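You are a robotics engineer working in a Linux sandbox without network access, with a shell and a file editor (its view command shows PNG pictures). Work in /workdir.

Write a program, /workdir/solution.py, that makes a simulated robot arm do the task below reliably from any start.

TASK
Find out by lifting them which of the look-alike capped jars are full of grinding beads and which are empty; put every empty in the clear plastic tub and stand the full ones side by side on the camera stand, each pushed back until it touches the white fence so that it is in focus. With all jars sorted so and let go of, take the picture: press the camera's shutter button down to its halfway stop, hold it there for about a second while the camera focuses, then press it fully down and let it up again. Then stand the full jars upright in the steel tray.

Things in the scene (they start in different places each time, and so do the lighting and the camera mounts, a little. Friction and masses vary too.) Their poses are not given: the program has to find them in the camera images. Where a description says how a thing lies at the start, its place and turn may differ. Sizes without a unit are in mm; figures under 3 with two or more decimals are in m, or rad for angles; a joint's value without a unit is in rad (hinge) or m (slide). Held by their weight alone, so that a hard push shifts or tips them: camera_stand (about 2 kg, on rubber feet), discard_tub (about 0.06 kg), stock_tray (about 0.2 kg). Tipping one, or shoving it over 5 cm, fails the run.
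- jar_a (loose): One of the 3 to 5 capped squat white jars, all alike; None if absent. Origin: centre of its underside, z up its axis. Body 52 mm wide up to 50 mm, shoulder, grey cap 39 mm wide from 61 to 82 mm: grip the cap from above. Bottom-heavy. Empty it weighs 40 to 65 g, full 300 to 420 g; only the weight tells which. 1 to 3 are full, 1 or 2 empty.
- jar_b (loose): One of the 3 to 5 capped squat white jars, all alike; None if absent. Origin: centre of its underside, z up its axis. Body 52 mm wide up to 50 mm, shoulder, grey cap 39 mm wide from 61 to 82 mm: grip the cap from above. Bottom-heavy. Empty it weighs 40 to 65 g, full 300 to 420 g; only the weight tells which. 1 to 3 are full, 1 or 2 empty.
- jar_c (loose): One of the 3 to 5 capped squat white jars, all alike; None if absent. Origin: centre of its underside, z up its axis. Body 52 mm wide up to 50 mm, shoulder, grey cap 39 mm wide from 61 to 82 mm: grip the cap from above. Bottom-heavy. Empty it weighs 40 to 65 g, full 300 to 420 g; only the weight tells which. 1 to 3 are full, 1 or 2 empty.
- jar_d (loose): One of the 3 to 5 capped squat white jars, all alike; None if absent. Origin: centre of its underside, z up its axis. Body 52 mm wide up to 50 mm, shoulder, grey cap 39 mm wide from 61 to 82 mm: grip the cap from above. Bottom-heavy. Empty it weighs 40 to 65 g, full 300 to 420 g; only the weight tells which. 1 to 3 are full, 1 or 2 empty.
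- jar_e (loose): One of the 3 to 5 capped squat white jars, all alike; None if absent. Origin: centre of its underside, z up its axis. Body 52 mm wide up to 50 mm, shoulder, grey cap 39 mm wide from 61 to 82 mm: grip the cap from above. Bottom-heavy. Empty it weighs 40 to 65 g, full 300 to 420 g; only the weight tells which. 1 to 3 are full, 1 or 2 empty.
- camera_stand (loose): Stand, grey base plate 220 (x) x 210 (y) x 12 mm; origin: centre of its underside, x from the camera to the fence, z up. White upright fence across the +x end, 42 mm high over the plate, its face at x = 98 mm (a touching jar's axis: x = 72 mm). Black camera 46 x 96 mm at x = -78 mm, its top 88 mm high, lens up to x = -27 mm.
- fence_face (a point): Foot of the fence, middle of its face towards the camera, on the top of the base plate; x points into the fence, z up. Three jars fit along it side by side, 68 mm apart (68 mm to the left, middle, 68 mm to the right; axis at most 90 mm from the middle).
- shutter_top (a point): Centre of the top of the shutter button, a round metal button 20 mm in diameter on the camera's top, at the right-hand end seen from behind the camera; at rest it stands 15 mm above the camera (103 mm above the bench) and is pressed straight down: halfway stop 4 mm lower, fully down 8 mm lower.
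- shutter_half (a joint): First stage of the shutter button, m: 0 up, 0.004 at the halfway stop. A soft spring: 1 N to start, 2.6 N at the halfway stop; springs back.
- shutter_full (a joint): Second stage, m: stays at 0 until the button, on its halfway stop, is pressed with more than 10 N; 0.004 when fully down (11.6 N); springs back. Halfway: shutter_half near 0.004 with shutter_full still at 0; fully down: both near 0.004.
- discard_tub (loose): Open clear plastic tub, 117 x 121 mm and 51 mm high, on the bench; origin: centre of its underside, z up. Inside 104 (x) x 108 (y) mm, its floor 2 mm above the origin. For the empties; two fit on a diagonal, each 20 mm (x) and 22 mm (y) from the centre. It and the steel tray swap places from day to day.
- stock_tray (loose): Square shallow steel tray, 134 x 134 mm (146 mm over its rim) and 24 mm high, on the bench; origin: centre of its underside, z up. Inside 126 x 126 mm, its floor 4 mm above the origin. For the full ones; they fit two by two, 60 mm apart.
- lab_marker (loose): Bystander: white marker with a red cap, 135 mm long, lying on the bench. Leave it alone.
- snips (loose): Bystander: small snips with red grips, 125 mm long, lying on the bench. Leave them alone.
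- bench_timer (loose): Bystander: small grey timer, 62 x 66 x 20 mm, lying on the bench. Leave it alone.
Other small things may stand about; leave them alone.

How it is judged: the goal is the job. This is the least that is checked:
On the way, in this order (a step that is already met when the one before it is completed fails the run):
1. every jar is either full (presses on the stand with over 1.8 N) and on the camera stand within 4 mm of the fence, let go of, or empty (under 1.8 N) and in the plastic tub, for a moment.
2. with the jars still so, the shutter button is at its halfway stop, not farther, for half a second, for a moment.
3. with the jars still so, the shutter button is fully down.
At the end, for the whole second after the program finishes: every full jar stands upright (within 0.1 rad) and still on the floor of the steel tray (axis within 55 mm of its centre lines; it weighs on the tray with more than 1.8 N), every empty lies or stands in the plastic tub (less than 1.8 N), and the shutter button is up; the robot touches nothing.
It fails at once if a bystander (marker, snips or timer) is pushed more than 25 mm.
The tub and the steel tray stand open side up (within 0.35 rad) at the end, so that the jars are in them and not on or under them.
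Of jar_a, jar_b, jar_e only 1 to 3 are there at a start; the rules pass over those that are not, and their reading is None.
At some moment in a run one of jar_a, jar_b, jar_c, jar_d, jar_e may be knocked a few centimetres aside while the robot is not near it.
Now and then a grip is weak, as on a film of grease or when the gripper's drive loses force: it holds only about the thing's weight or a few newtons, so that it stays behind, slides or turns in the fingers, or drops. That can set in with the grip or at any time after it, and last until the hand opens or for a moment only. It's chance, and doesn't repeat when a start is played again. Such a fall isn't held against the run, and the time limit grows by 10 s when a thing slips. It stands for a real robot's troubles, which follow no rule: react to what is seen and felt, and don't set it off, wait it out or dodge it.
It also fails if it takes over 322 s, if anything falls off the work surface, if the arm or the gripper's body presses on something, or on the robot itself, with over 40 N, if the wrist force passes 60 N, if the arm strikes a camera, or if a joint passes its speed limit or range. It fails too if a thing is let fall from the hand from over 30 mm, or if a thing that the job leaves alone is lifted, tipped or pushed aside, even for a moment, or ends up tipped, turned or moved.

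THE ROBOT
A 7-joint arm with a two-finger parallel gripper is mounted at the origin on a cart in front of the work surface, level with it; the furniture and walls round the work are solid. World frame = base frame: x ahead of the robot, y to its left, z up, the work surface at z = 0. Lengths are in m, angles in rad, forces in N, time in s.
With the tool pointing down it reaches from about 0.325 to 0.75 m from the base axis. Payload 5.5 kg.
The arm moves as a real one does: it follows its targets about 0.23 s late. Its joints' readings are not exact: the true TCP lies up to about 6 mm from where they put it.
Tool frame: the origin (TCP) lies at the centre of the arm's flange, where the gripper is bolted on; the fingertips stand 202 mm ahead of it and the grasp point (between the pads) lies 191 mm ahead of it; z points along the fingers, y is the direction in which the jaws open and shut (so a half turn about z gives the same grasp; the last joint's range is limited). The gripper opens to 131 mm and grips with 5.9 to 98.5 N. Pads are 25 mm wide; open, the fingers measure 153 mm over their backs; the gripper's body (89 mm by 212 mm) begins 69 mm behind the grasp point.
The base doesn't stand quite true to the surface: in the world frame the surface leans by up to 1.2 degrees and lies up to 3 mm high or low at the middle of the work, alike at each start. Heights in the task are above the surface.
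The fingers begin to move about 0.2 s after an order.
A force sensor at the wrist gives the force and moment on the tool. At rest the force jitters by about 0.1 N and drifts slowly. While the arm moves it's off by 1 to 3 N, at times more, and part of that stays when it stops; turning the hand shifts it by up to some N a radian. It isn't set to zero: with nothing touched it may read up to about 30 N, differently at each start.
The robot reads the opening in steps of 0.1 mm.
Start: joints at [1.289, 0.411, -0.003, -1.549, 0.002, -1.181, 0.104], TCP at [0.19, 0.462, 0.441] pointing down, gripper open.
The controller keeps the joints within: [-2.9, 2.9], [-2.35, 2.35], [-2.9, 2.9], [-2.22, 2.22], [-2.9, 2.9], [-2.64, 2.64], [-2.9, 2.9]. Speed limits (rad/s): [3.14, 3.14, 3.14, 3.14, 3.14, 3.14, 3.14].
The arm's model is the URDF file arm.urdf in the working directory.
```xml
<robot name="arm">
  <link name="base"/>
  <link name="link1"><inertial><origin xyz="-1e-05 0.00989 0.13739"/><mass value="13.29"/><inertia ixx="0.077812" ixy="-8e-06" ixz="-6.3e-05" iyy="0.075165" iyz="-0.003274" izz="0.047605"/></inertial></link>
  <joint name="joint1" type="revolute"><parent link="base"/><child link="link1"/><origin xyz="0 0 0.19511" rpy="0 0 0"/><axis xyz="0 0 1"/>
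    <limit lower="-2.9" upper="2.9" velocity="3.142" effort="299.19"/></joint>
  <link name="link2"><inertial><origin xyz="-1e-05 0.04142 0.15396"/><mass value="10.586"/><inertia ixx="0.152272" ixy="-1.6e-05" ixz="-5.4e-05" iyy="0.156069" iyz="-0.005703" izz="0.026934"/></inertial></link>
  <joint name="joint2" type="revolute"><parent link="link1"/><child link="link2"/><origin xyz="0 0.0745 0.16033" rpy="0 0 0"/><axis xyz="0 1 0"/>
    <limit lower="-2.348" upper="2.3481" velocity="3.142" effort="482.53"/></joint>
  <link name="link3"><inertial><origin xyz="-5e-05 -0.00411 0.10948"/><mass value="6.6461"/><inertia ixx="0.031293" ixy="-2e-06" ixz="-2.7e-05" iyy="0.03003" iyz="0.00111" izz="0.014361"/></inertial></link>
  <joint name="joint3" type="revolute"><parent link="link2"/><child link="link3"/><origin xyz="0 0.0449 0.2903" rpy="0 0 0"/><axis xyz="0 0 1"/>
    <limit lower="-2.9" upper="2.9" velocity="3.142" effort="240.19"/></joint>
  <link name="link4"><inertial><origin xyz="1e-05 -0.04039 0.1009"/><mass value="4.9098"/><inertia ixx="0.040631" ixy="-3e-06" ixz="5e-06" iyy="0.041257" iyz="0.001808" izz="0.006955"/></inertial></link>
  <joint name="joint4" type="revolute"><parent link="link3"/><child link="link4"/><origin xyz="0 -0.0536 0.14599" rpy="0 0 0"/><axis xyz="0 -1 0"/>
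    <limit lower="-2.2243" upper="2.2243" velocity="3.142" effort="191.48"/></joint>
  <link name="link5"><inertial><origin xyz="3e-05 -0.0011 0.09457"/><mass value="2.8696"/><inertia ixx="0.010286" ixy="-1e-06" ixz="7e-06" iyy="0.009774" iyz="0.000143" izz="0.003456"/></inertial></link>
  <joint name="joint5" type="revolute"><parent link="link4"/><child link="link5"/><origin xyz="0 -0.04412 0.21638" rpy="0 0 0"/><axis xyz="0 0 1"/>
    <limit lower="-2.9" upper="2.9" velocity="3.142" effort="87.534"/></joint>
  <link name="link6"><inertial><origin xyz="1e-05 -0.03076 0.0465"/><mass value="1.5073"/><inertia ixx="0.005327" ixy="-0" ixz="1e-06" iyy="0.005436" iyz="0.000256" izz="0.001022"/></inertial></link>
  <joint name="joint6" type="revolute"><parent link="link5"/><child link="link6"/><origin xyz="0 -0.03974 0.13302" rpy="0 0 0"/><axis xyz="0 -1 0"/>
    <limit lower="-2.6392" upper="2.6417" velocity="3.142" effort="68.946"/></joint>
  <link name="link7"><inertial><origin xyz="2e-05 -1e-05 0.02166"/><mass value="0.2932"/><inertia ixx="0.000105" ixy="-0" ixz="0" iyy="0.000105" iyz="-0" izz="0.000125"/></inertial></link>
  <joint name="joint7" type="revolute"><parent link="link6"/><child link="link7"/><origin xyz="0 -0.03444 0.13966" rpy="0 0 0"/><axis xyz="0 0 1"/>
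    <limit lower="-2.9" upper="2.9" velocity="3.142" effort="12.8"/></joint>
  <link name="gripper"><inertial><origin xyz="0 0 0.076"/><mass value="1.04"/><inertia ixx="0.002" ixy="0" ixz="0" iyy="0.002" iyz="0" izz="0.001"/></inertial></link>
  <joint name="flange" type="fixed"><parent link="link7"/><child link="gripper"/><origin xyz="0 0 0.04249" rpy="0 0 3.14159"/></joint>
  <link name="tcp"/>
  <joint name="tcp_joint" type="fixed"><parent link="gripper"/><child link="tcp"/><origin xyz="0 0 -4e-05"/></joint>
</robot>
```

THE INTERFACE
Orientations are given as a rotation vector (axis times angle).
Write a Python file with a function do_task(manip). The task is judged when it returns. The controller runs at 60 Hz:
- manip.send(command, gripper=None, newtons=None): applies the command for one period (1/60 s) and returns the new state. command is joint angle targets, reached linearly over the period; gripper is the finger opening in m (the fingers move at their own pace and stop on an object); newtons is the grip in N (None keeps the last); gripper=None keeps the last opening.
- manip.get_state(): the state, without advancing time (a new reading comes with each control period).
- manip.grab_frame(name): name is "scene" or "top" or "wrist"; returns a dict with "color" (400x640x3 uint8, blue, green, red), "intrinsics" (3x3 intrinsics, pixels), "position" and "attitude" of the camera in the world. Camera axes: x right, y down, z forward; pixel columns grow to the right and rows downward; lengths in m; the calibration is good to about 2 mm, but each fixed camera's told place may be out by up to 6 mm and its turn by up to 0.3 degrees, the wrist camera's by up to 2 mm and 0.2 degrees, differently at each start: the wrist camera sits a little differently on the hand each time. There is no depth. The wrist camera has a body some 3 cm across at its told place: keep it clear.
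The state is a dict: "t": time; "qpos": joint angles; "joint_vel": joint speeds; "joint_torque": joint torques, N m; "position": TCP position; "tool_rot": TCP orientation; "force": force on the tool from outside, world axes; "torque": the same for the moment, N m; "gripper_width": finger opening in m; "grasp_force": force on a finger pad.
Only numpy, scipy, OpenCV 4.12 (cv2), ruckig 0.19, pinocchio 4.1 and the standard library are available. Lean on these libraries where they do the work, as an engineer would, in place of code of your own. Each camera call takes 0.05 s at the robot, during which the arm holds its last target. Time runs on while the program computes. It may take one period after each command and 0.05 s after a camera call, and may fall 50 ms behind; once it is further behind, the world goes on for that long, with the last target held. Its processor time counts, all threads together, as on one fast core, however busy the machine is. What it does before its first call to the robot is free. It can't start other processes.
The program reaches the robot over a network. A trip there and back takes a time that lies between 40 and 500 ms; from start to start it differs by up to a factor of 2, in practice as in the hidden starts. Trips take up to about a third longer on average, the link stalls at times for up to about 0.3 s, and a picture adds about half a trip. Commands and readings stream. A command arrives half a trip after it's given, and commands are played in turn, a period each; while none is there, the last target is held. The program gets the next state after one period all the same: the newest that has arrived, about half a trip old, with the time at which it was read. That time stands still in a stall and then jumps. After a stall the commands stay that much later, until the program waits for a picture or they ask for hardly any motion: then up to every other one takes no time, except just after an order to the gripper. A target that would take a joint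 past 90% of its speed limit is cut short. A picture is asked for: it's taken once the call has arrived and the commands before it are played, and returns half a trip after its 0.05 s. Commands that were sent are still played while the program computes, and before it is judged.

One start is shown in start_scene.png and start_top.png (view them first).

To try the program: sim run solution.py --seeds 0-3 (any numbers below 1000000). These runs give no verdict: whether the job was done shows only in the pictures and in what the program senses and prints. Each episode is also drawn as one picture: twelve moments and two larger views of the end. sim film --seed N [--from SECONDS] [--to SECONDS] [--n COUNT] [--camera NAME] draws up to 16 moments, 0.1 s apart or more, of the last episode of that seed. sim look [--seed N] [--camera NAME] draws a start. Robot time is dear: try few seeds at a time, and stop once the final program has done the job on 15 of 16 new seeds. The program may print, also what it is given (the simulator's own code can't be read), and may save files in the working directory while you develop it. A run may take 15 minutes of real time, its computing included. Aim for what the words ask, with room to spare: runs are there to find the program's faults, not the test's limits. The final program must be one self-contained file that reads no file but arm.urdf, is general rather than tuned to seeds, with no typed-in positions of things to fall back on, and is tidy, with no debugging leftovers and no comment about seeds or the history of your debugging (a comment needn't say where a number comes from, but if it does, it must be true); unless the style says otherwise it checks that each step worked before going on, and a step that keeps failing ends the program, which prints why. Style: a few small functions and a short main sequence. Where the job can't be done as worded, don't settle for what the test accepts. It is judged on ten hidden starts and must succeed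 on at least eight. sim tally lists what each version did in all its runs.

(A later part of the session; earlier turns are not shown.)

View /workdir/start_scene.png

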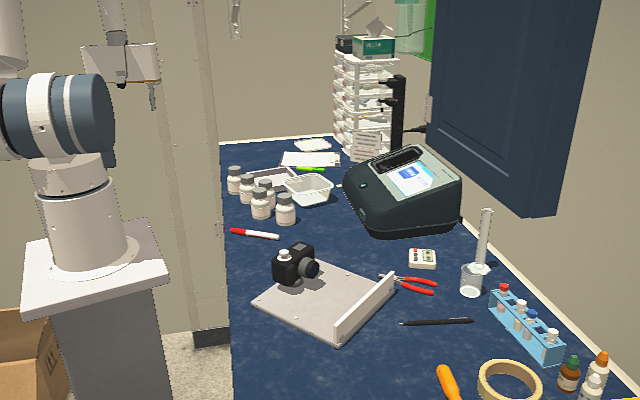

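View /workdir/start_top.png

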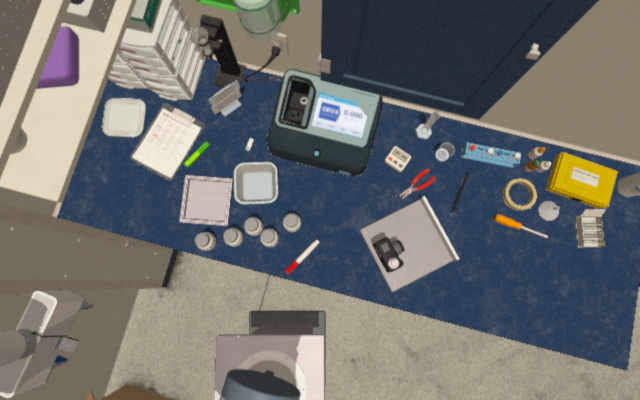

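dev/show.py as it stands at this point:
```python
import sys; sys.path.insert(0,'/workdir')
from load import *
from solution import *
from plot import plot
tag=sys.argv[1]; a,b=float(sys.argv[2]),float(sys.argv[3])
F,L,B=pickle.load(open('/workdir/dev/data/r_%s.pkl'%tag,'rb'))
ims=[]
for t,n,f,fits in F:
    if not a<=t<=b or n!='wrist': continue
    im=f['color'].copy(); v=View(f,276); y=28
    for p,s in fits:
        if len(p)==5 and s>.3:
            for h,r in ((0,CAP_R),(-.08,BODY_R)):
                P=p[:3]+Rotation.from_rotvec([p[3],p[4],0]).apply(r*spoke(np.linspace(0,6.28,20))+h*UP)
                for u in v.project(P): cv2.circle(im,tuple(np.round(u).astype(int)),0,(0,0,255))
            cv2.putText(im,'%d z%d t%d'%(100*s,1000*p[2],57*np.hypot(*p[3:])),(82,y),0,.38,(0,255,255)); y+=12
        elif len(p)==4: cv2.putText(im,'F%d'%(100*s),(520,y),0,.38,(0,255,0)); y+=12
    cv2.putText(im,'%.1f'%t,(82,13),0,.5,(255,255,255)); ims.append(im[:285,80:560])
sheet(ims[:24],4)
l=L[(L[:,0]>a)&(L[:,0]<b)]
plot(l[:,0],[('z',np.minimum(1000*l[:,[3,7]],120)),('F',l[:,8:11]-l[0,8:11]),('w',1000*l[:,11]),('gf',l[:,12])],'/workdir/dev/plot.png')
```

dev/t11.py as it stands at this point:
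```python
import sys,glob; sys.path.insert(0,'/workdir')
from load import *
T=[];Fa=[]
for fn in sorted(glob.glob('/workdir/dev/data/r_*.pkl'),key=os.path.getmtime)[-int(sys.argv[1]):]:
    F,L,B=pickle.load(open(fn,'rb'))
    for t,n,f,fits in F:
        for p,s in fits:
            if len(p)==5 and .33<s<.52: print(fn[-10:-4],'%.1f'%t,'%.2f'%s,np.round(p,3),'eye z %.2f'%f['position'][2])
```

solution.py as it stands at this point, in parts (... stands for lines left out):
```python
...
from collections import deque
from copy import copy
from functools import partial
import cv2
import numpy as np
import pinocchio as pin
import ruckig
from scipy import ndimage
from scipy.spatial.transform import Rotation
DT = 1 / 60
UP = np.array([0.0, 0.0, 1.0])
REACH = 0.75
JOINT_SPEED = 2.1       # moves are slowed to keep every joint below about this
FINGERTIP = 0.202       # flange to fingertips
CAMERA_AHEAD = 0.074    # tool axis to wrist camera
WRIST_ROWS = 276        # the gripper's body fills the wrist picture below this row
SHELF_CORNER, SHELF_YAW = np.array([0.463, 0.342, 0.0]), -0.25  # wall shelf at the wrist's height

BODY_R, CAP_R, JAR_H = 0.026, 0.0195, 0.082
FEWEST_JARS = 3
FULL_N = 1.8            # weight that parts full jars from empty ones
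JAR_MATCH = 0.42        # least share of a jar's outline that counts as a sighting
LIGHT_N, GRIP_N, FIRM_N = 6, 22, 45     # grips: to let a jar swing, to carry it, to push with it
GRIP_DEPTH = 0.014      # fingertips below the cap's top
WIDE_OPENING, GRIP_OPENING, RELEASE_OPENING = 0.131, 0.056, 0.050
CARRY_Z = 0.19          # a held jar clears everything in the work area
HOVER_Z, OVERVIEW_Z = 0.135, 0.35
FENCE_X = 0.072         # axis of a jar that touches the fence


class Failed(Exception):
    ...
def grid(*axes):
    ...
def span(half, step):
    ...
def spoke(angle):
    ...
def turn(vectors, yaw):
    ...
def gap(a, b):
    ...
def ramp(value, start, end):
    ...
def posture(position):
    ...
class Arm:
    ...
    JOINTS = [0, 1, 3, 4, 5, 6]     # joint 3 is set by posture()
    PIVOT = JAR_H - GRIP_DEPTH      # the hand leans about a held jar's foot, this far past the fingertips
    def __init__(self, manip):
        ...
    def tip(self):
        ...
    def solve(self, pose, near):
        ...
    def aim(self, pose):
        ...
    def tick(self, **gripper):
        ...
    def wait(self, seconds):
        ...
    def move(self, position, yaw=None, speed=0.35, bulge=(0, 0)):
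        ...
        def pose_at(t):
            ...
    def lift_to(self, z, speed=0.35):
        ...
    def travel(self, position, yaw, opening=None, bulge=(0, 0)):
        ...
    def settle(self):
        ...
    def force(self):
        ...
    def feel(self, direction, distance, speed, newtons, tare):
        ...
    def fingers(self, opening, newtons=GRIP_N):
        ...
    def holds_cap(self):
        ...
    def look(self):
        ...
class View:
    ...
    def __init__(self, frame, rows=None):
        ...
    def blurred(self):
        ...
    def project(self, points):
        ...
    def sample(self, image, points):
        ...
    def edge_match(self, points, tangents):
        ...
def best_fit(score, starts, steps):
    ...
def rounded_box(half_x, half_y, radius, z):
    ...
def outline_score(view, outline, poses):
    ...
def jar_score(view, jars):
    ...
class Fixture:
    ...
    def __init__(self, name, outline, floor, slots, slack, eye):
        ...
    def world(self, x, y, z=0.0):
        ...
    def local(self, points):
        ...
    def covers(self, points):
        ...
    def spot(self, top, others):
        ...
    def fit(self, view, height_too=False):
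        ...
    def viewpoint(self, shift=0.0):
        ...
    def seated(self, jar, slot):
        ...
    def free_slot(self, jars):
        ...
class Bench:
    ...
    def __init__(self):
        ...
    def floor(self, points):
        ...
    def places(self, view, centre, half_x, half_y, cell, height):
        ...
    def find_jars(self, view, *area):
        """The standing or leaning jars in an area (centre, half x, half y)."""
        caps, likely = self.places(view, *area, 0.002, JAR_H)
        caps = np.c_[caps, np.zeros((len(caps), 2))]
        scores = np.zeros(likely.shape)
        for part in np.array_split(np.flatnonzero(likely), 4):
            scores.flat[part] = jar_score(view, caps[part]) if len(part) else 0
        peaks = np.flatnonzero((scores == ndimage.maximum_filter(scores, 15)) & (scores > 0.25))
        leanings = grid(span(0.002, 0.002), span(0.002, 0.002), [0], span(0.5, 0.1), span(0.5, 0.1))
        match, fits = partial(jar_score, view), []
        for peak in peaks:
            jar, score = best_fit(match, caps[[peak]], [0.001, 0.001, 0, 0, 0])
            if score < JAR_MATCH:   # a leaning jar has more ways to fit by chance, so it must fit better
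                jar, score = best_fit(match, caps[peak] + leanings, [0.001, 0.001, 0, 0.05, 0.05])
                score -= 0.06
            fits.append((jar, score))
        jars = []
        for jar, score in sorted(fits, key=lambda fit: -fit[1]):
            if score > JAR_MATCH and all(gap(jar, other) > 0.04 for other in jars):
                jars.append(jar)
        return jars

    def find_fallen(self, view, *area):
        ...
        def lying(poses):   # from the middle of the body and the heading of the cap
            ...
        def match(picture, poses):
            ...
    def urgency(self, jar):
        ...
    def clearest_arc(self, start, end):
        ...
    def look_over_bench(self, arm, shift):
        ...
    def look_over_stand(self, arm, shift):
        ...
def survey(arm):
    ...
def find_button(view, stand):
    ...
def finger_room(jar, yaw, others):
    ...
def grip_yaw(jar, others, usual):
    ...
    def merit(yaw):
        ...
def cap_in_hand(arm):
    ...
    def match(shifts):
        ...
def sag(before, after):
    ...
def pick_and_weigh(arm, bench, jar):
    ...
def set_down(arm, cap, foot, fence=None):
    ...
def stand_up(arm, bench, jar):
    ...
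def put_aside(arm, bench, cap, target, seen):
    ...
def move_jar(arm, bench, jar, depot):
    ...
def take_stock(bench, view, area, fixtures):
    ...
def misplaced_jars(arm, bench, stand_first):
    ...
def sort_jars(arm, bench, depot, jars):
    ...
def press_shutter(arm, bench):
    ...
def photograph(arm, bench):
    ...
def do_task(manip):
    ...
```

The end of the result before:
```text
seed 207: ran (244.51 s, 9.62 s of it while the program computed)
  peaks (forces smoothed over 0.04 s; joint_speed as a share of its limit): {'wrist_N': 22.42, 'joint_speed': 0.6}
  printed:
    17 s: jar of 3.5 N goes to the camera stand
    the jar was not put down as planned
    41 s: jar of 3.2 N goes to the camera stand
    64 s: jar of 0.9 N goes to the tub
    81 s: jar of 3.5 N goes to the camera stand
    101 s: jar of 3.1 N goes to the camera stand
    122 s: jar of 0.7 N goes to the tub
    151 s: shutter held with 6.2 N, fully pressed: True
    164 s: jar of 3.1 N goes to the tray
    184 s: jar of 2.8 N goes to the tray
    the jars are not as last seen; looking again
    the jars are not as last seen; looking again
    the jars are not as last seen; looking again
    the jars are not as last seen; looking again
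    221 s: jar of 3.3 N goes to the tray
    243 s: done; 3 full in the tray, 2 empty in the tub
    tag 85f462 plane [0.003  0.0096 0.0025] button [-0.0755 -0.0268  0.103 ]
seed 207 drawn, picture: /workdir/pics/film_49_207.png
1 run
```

```bash
cd /workdir && python3 dev/show.py 85f462 196 245
```

View /workdir/dev/m.png

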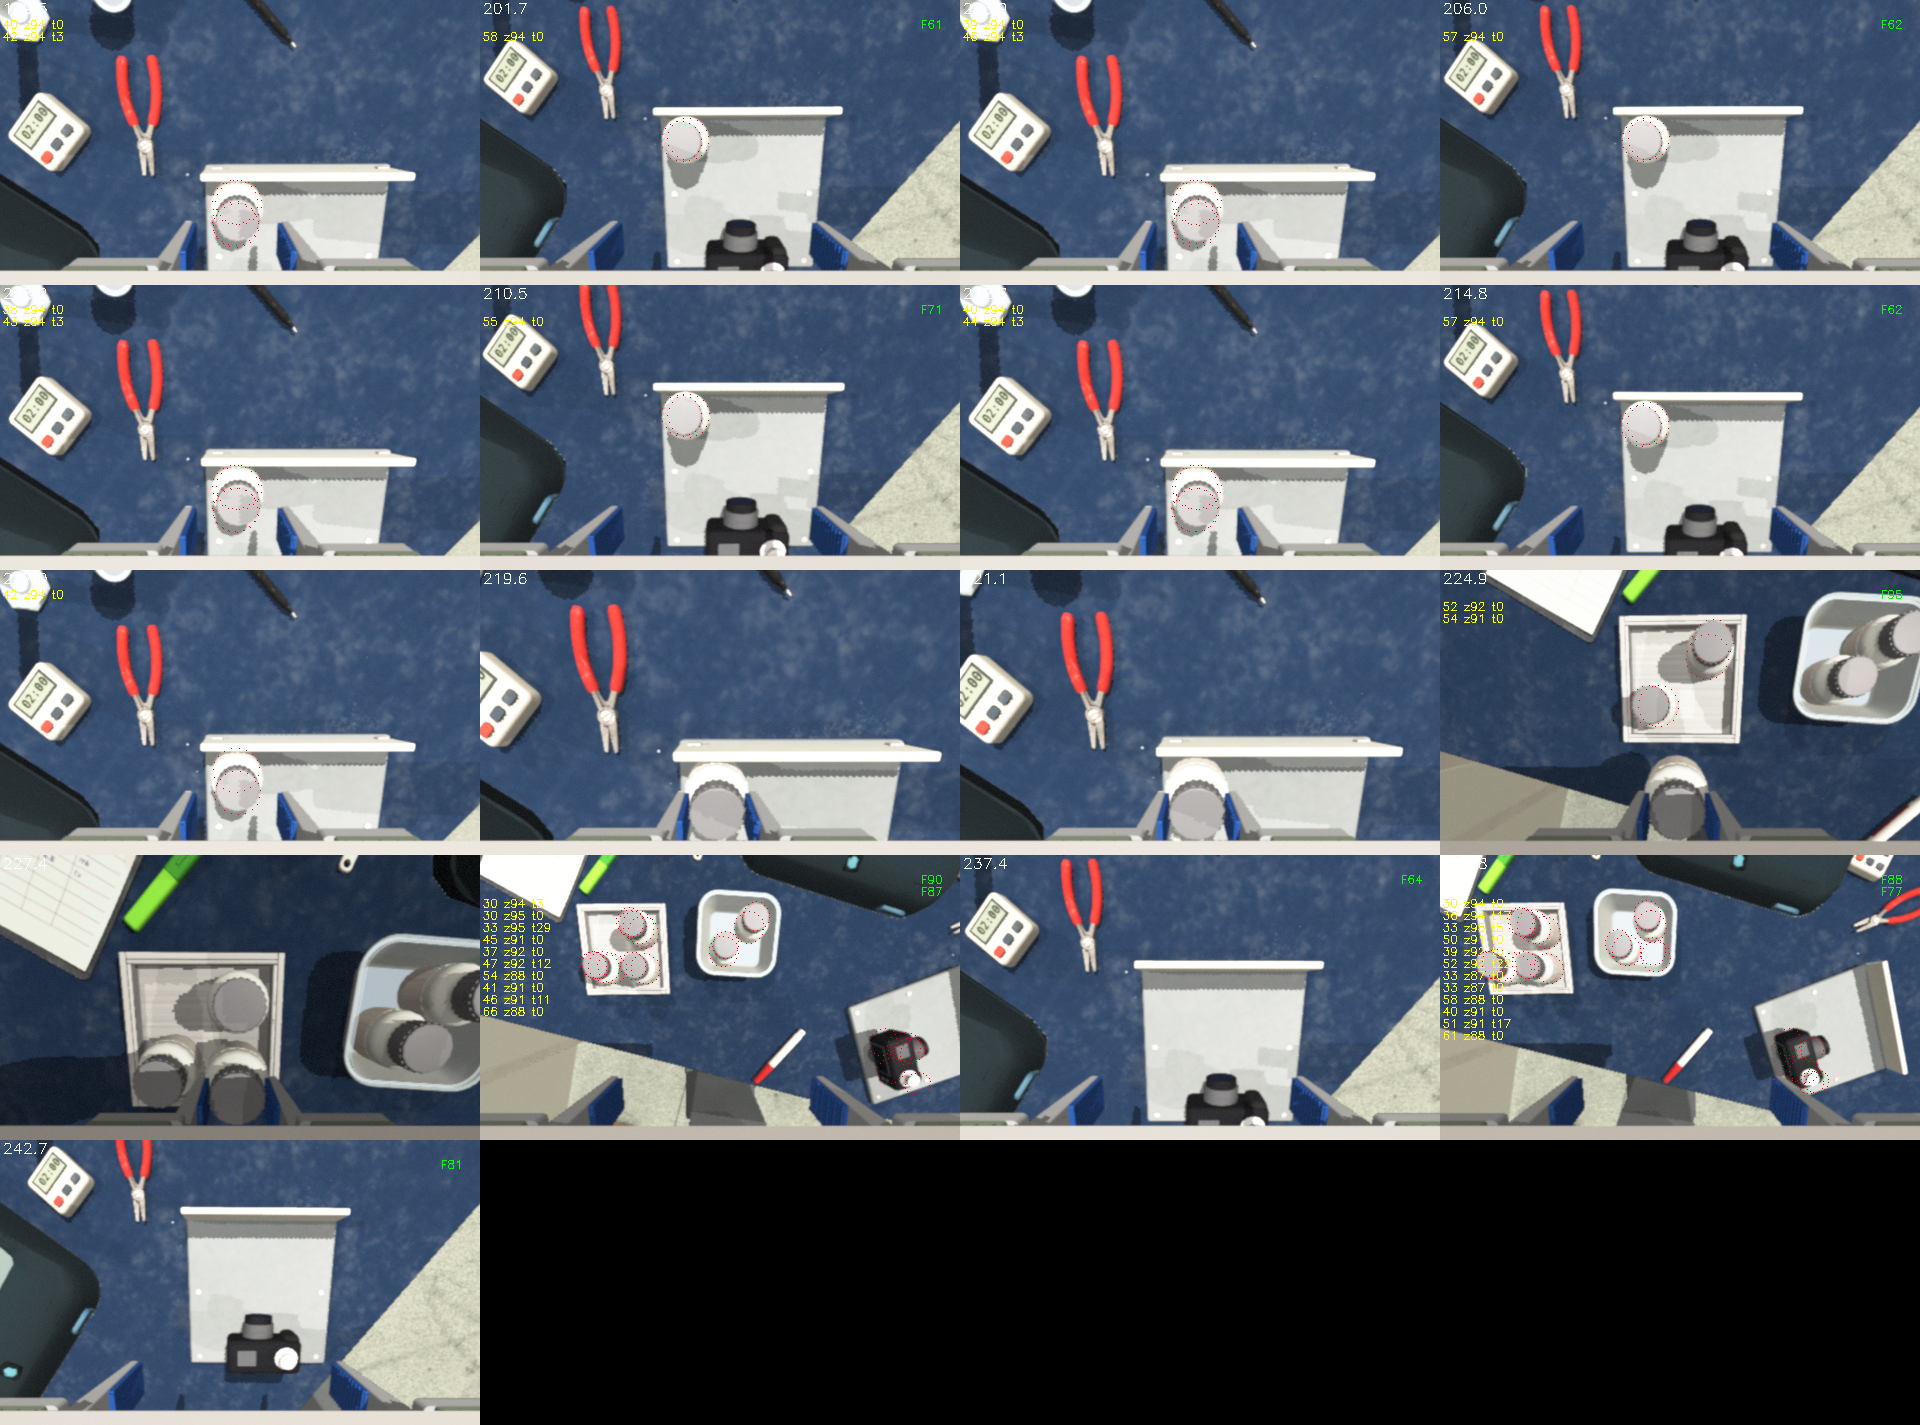

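```bash
cd /workdir/dev && cat t9.py load.py; ls -lt data | head -30
```

```text
import sys; sys.path.insert(0,'/workdir')
from load import *
from solution import *
np.set_printoptions(precision=1,suppress=True,linewidth=170)
ims=[]
for tag in sys.argv[1:]:
    F,L,B=pickle.load(open('data/r_%s.pkl'%tag,'rb')); b=Bench(); b.plane=B['plane']
    for fx,p in zip(b.fixtures,B['poses']): fx.pose=p
    n=0
    for t,nm,f,fits in F:
        if nm=='wrist' and fits and len(fits[0][0])==4 and gap(fits[0][0],b.stand.pose)<.02:
            p=fits[0][0]; d=1000*turn(p[:3]-B['poses'][0][:3],-p[3]); b.stand.pose=p
            js=[(j,s) for j,s in fits[1:] if len(j)==5 and s>.45 and j[3]==j[4]==0]
            print(tag,'%.0f'%t,d,'%.1f'%(1000*(p[3]-B['poses'][0][3])),[(b.stand.local(j)[:2]*1000,round(s,2)) for j,s in js])
            if len(js)>=1 and n<2 and t>60:
                n+=1; v=View(f,276); P=grid(np.linspace(.13,.03,400),np.linspace(.115,-.115,920),[.056]); P=p[:3]+turn(P,p[3])
                im=v.sample(f['color'],P.reshape(400,920,3)); im[[128,88],::3]=(0,0,255); ims.append(im)
sheet(ims[:8],2)
import pickle,glob,os,numpy as np,cv2
D=[pickle.load(open(f,'rb')) for f in sorted(glob.glob('/workdir/dev/data/s_*.pkl'),key=os.path.getmtime)]
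def sheet(ims,n,fn='/workdir/dev/m.png'):
    ims=list(ims)+[ims[0]*0]*(-len(ims)%n)
    cv2.imwrite(fn,np.vstack([np.hstack(ims[k:k+n]) for k in range(0,len(ims),n)]))
total 519496
-rw-r--r-- 1 agent agent 54392105 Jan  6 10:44 r_85f462.pkl
-rw-r--r-- 1 agent agent 58355036 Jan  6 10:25 r_66d3ce.pkl
-rw-r--r-- 1 agent agent 43401364 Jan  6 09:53 r_80a124.pkl
-rw-r--r-- 1 agent agent 40320062 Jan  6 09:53 r_fb0868.pkl
-rw-r--r-- 1 agent agent 31574042 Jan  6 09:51 r_0a12b8.pkl
-rw-r--r-- 1 agent agent 18869572 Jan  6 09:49 r_67a8e8.pkl
-rw-r--r-- 1 agent agent 34161743 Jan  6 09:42 r_510489.pkl
-rw-r--r-- 1 agent agent 29326339 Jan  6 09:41 r_9f8b47.pkl
-rw-r--r-- 1 agent agent 16910990 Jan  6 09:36 r_444639.pkl
-rw-r--r-- 1 agent agent 50470548 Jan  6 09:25 r_289d3b.pkl
-rw-r--r-- 1 agent agent 43439486 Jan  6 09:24 r_531019.pkl
-rw-r--r-- 1 agent agent 24452663 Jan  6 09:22 r_4b5e74.pkl
-rw-r--r-- 1 agent agent 40146837 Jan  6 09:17 r_f6f091.pkl
-rw-r--r-- 1 agent agent  4609851 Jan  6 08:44 s_996564.pkl
-rw-r--r-- 1 agent agent  4609851 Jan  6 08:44 s_217f57.pkl
-rw-r--r-- 1 agent agent  4609851 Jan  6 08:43 s_e20c25.pkl
-rw-r--r-- 1 agent agent  4609851 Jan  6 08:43 s_6286c2.pkl
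-rw-r--r-- 1 agent agent  4609851 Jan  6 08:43 s_444639.pkl
-rw-r--r-- 1 agent agent  4609851 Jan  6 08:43 s_58b355.pkl
-rw-r--r-- 1 agent agent  4609851 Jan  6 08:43 s_531019.pkl
-rw-r--r-- 1 agent agent  4609851 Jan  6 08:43 s_289d3b.pkl
-rw-r--r-- 1 agent agent  4609851 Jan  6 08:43 s_4b5e74.pkl
-rw-r--r-- 1 agent agent  4609851 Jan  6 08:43 s_f6f091.pkl
```

```bash
cd /workdir/dev && cat > t20.py <<'E'
import sys; sys.path.insert(0,'/workdir')
from load import *
from solution import *
np.set_printoptions(precision=2,suppress=True,linewidth=170)
R=[]
for fn in sorted(glob.glob('data/r_*.pkl')):
    F,L,B=pickle.load(open(fn,'rb')); b=Bench(); b.plane=B['plane']
    if b.plane is None: continue
    for fx,p in zip(b.fixtures,B['poses']): fx.pose=p
    for t,nm,f,fits in F:
        if nm!='wrist' or t<9: continue
        fs=[]
        for p,s in fits:
            if len(p)==4:
                for fx in b.fixtures:
                    if gap(p,fx.pose)<.02 and abs(p[2]-fx.pose[2])<.003: fx.pose=p; fs.append(fx)
        if not fs: continue
        v=View(f,276)
        for fx in set(fs):
            for sl in fx.slots:
                c=fx.world(*sl); c[2]=b.floor(c)+JAR_H
                g=grid(span(.008,.001),span(.008,.001),[0]); g=g[np.linalg.norm(g,axis=1)<=.008]
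                sc=jar_score(v,np.c_[c+g,np.zeros((len(g),2))]); k=sc.argmax()
                u=np.round(v.project(c+g[k])).astype(int)
                im=cv2.copyMakeBorder(f['color'],60,60,60,60,0)[u[1]+15:u[1]+105,u[0]+15:u[0]+105].copy()
                R.append((sc[k],fx.name,np.linalg.norm(g[k]),im,fn[7:13],t))
for n in ('camera stand','tub','tray'):
    s=np.array([r[0] for r in R if r[1]==n]); print(n,np.histogram(s,np.arange(0.0,.72,.03))[0])
print(np.arange(0,.72,.03))
ims=[]
for r in sorted(R,key=lambda r:r[0]):
    if .25<r[0]<.45 and r[3].shape==(90,90,3):
        im=cv2.resize(r[3],(120,120)); cv2.circle(im,(60,60),1,(0,0,255),-1); cv2.putText(im,'%.0f d%.0f'%(100*r[0],1000*r[2]),(2,12),0,.45,(0,200,0),2); ims.append(im)
print(len(ims)); sheet(ims[-140:],14)
E
python3 t20.py
```

View /workdir/dev/m.png

```text
camera stand [ 0  0  5 12 38 36 40 13  2  0  0  0  0  0  2  5  1  6 21 26 25 12  5]
tub [ 0  9 20 30 39 67 62 23  3  0  0  0  0  1  0  5  1  4  9 16 19 16  8]
tray [ 1 13 37 70 76 55 46  9  1  0  0  0  1  3  0  3  3 15  8 13  3  2  1]
[0.   0.03 0.06 0.09 0.12 0.15 0.18 0.21 0.24 0.27 0.3  0.33 0.36 0.39 0.42 0.45 0.48 0.51 0.54 0.57 0.6  0.63 0.66 0.69]
11
```

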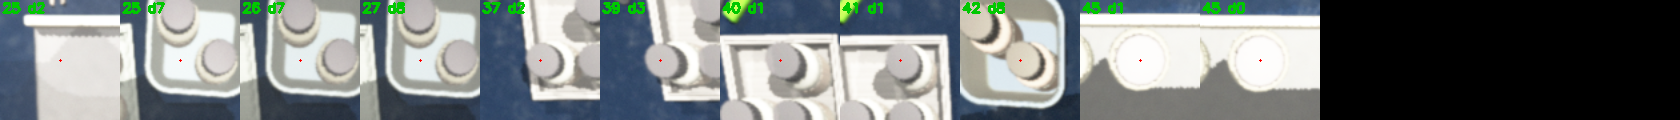

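```bash
cd /workdir && python3 - <<'E'
s=open('solution.py').read()
s=s.replace('''JAR_MATCH = 0.42        # least share of a jar's outline that counts as a sighting
''','''JAR_MATCH = 0.42        # least share of a jar's outline that counts as a sighting
EXPECTED_BONUS = 0.11   # that much less will do where a jar was last seen or put
''')
s=s.replace('''        match, fits = partial(jar_score, view), []
        for peak in peaks:
            jar, score = best_fit(match, caps[[peak]], [0.001, 0.001, 0, 0, 0])
''','''        expected = self.jars + [fixture.world(*slot) for fixture in self.fixtures for slot in fixture.taken]
        match, fits = partial(jar_score, view), []
        for peak in peaks:
            jar, score = best_fit(match, caps[[peak]], [0.001, 0.001, 0, 0, 0])
            score += EXPECTED_BONUS * any(gap(jar, place) < 0.008 for place in expected)
''')
open('solution.py','w').write(s)
E
awk 'length>115' solution.py
cd dev; cat > t21.py <<'E'
import sys; sys.path.insert(0,'/workdir')
from load import *
from solution import *
np.set_printoptions(precision=1,suppress=True,linewidth=170)
F,L,B=pickle.load(open('data/r_85f462.pkl','rb')); b=Bench(); b.plane=B['plane']
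for fx,p in zip(b.fixtures,B['poses']): fx.pose=p
for t,nm,f,fits in F:
    if nm=='wrist' and 196<t<218 and len(fits[0][0])==5:
        b.jars=[b.stand.world(.072,.068)]
        print(round(t),[(1000*b.stand.local(j)[:2],j[3:]) for j in b.find_jars(View(f,276),b.jars[0],.09,.09)])
    if nm=='wrist' and t>230 and len(fits)>5:
        b.jars=[]; b.tray.taken=b.tray.slots[:3]; b.tub.taken=b.tub.slots[:2]
        print(round(t),[(1000*j[:2],j[3:]) for j in b.find_jars(View(f,276),b.tray.pose,.2,.36)])
E
python3 t21.py; python3 show.py 85f462 15 50
```

View /workdir/dev/plot.png

```text
200 [(array([70.2, 68.9]), array([0., 0.]))]
204 [(array([70.2, 68.9]), array([0., 0.]))]
208 [(array([70., 69.]), array([0., 0.]))]
213 [(array([70.5, 68.9]), array([0., 0.]))]
217 [(array([70.2, 68.9]), array([0., 0.]))]
234 [(array([616.8,  -7. ]), array([0., 0.])), (array([577.3,  37.3]), array([0., 0.])), (array([547.5, 177.8]), array([0., 0.])), (array([608. , 177.3]), array([0., 0.])), (array([548.3, 236.8]), array([0., 0.]))]
240 [(array([618. ,  -8.5]), array([0., 0.])), (array([579. ,  35.8]), array([0., 0.])), (array([548.8, 177.3]), array([0., 0.])), (array([608.3, 175.5]), array([0., 0.])), (array([549.3, 234.8]), array([0., 0.]))]
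```

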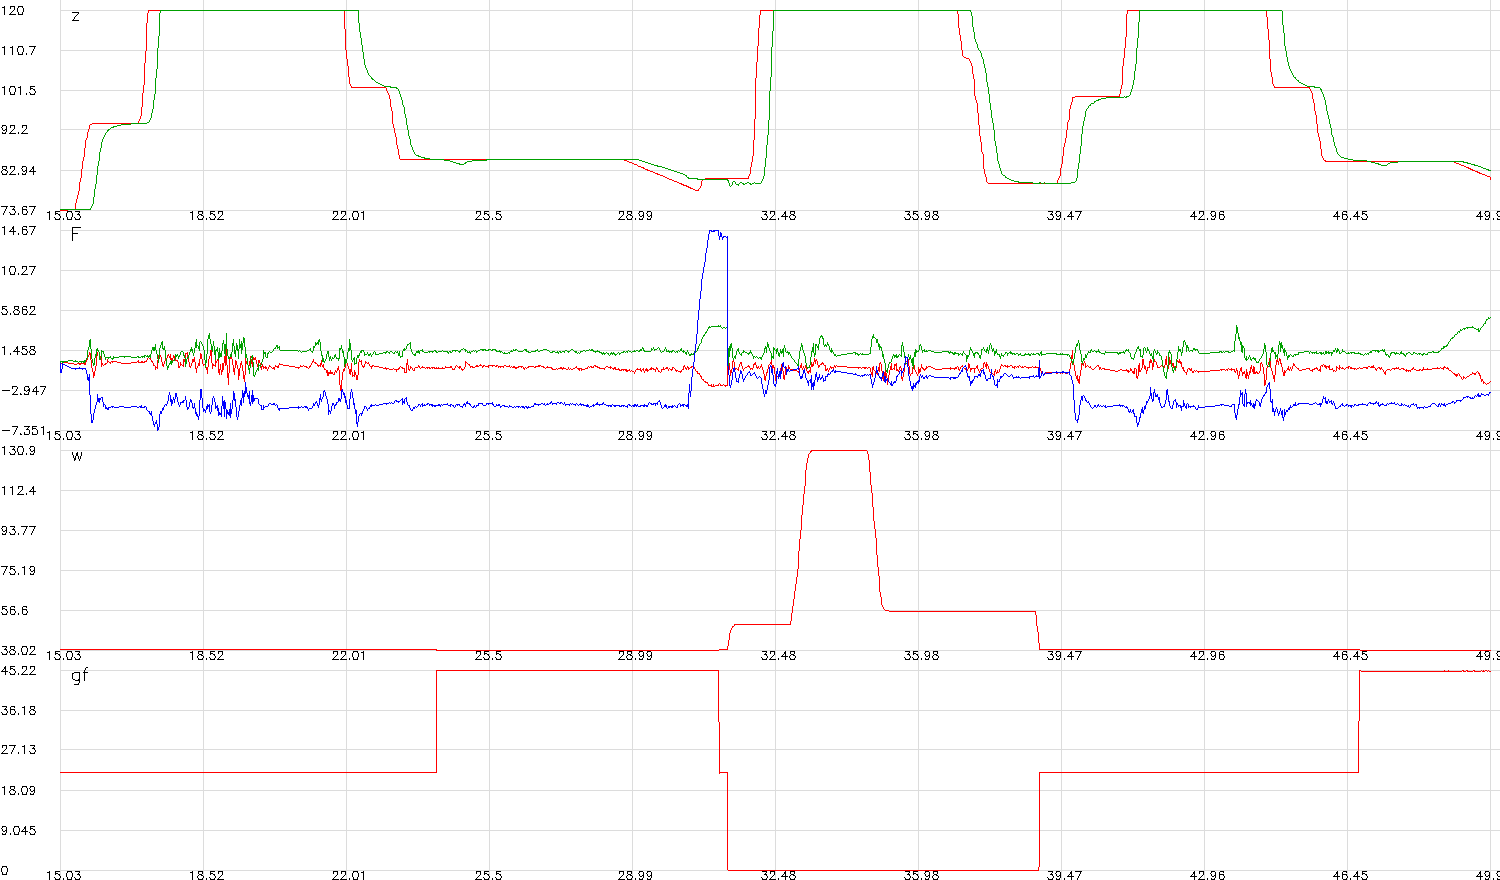

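```bash
cd /workdir/dev && python3 t9.py 85f462 | head; python3 show.py 85f462 13 47; python3 - <<'E'
import pickle,numpy as np
np.set_printoptions(precision=4,suppress=True,linewidth=170)
F,L,B=pickle.load(open('data/r_85f462.pkl','rb'))
print(B)
for t,n,f,fits in F:
    if t<47: print(round(t,1),[(p,round(s,2)) for p,s in fits if len(p)!=5][:3])
E
```

View /workdir/dev/m.png

```text
85f462 7 [ 0.4 -1.   0. ] 3.8 []
85f462 20 [-9.3  0.1  0. ] 3.8 []
85f462 34 [0.3 0.1 0. ] 0.0 [(array([71.8,  0.9]), np.float64(0.59))]
85f462 43 [ 0. -0.  0.] 0.0 []
85f462 54 [0.6 0.1 0. ] 3.8 [(array([70.9,  0.4]), np.float64(0.58))]
85f462 84 [0.1 0.2 0. ] 0.0 [(array([71.4,  0.5]), np.float64(0.59))]
85f462 104 [0.3 0.1 0. ] 0.0 [(array([71.2,  0.6]), np.float64(0.58)), (array([71.3, 69.3]), np.float64(0.58))]
85f462 137 [0.3 0.1 0. ] 0.0 [(array([ 71. , -67.1]), np.float64(0.6)), (array([71.2,  0.6]), np.float64(0.61)), (array([71.2, 69.1]), np.float64(0.57))]
85f462 158 [0.4 0.4 0. ] -3.7 [(array([ 70.9, -67.5]), np.float64(0.61)), (array([71.3,  0.5]), np.float64(0.58)), (array([70.8, 69.1]), np.float64(0.57))]
85f462 202 [0.1 0.2 0. ] -3.7 [(array([71.2, 69.3]), np.float64(0.59))]
{'plane': array([0.003 , 0.0096, 0.0025]), 'button': array([-0.0755, -0.0268,  0.103 ]), 'poses': [array([ 0.4238, -0.3415,  0.    , -1.2049]), array([ 0.5982,  0.0143,  0.0045, -0.0579]), array([0.5773, 0.204 , 0.0065, 0.0259])]}
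0.0 []
2.6 [(array([0.5735, 0.2093, 0.0065, 0.0109]), np.float64(0.97))]
4.7 [(array([ 0.597 ,  0.016 ,  0.0045, -0.0504]), np.float64(0.95))]
7.0 [(array([ 0.423 , -0.3422,  0.    , -1.2012]), np.float64(0.82)), (array([ 0.3707, -0.2816,  0.091 ,  0.    ]), np.float64(0.77))]
9.5 [(array([ 0.5968,  0.0165,  0.0045, -0.0541]), np.float64(0.91)), (array([0.5763, 0.2065, 0.0065, 0.0109]), np.float64(0.89))]
12.4 []
15.1 [(array([-0.0008, -0.0013,  0.    ]), np.float64(0.47))]
16.6 [(array([-0.0008, -0.001 ,  0.    ]), np.float64(0.48))]
20.4 [(array([ 0.4205, -0.3327,  0.    , -1.2012]), np.float64(0.63))]
22.7 [(array([-0.0018, -0.001 ,  0.    ]), np.float64(0.49))]
34.0 [(array([ 0.424 , -0.3417,  0.    , -1.2049]), np.float64(0.71))]
36.4 []
39.1 [(array([-0.0043, -0.001 ,  0.    ]), np.float64(0.38))]
40.6 [(array([-0.0043, -0.001 ,  0.    ]), np.float64(0.44))]
42.9 [(array([ 0.4238, -0.3415,  0.    , -1.2049]), np.float64(0.64))]
45.3 [(array([-0.0038, -0.001 ,  0.    ]), np.float64(0.47))]
```

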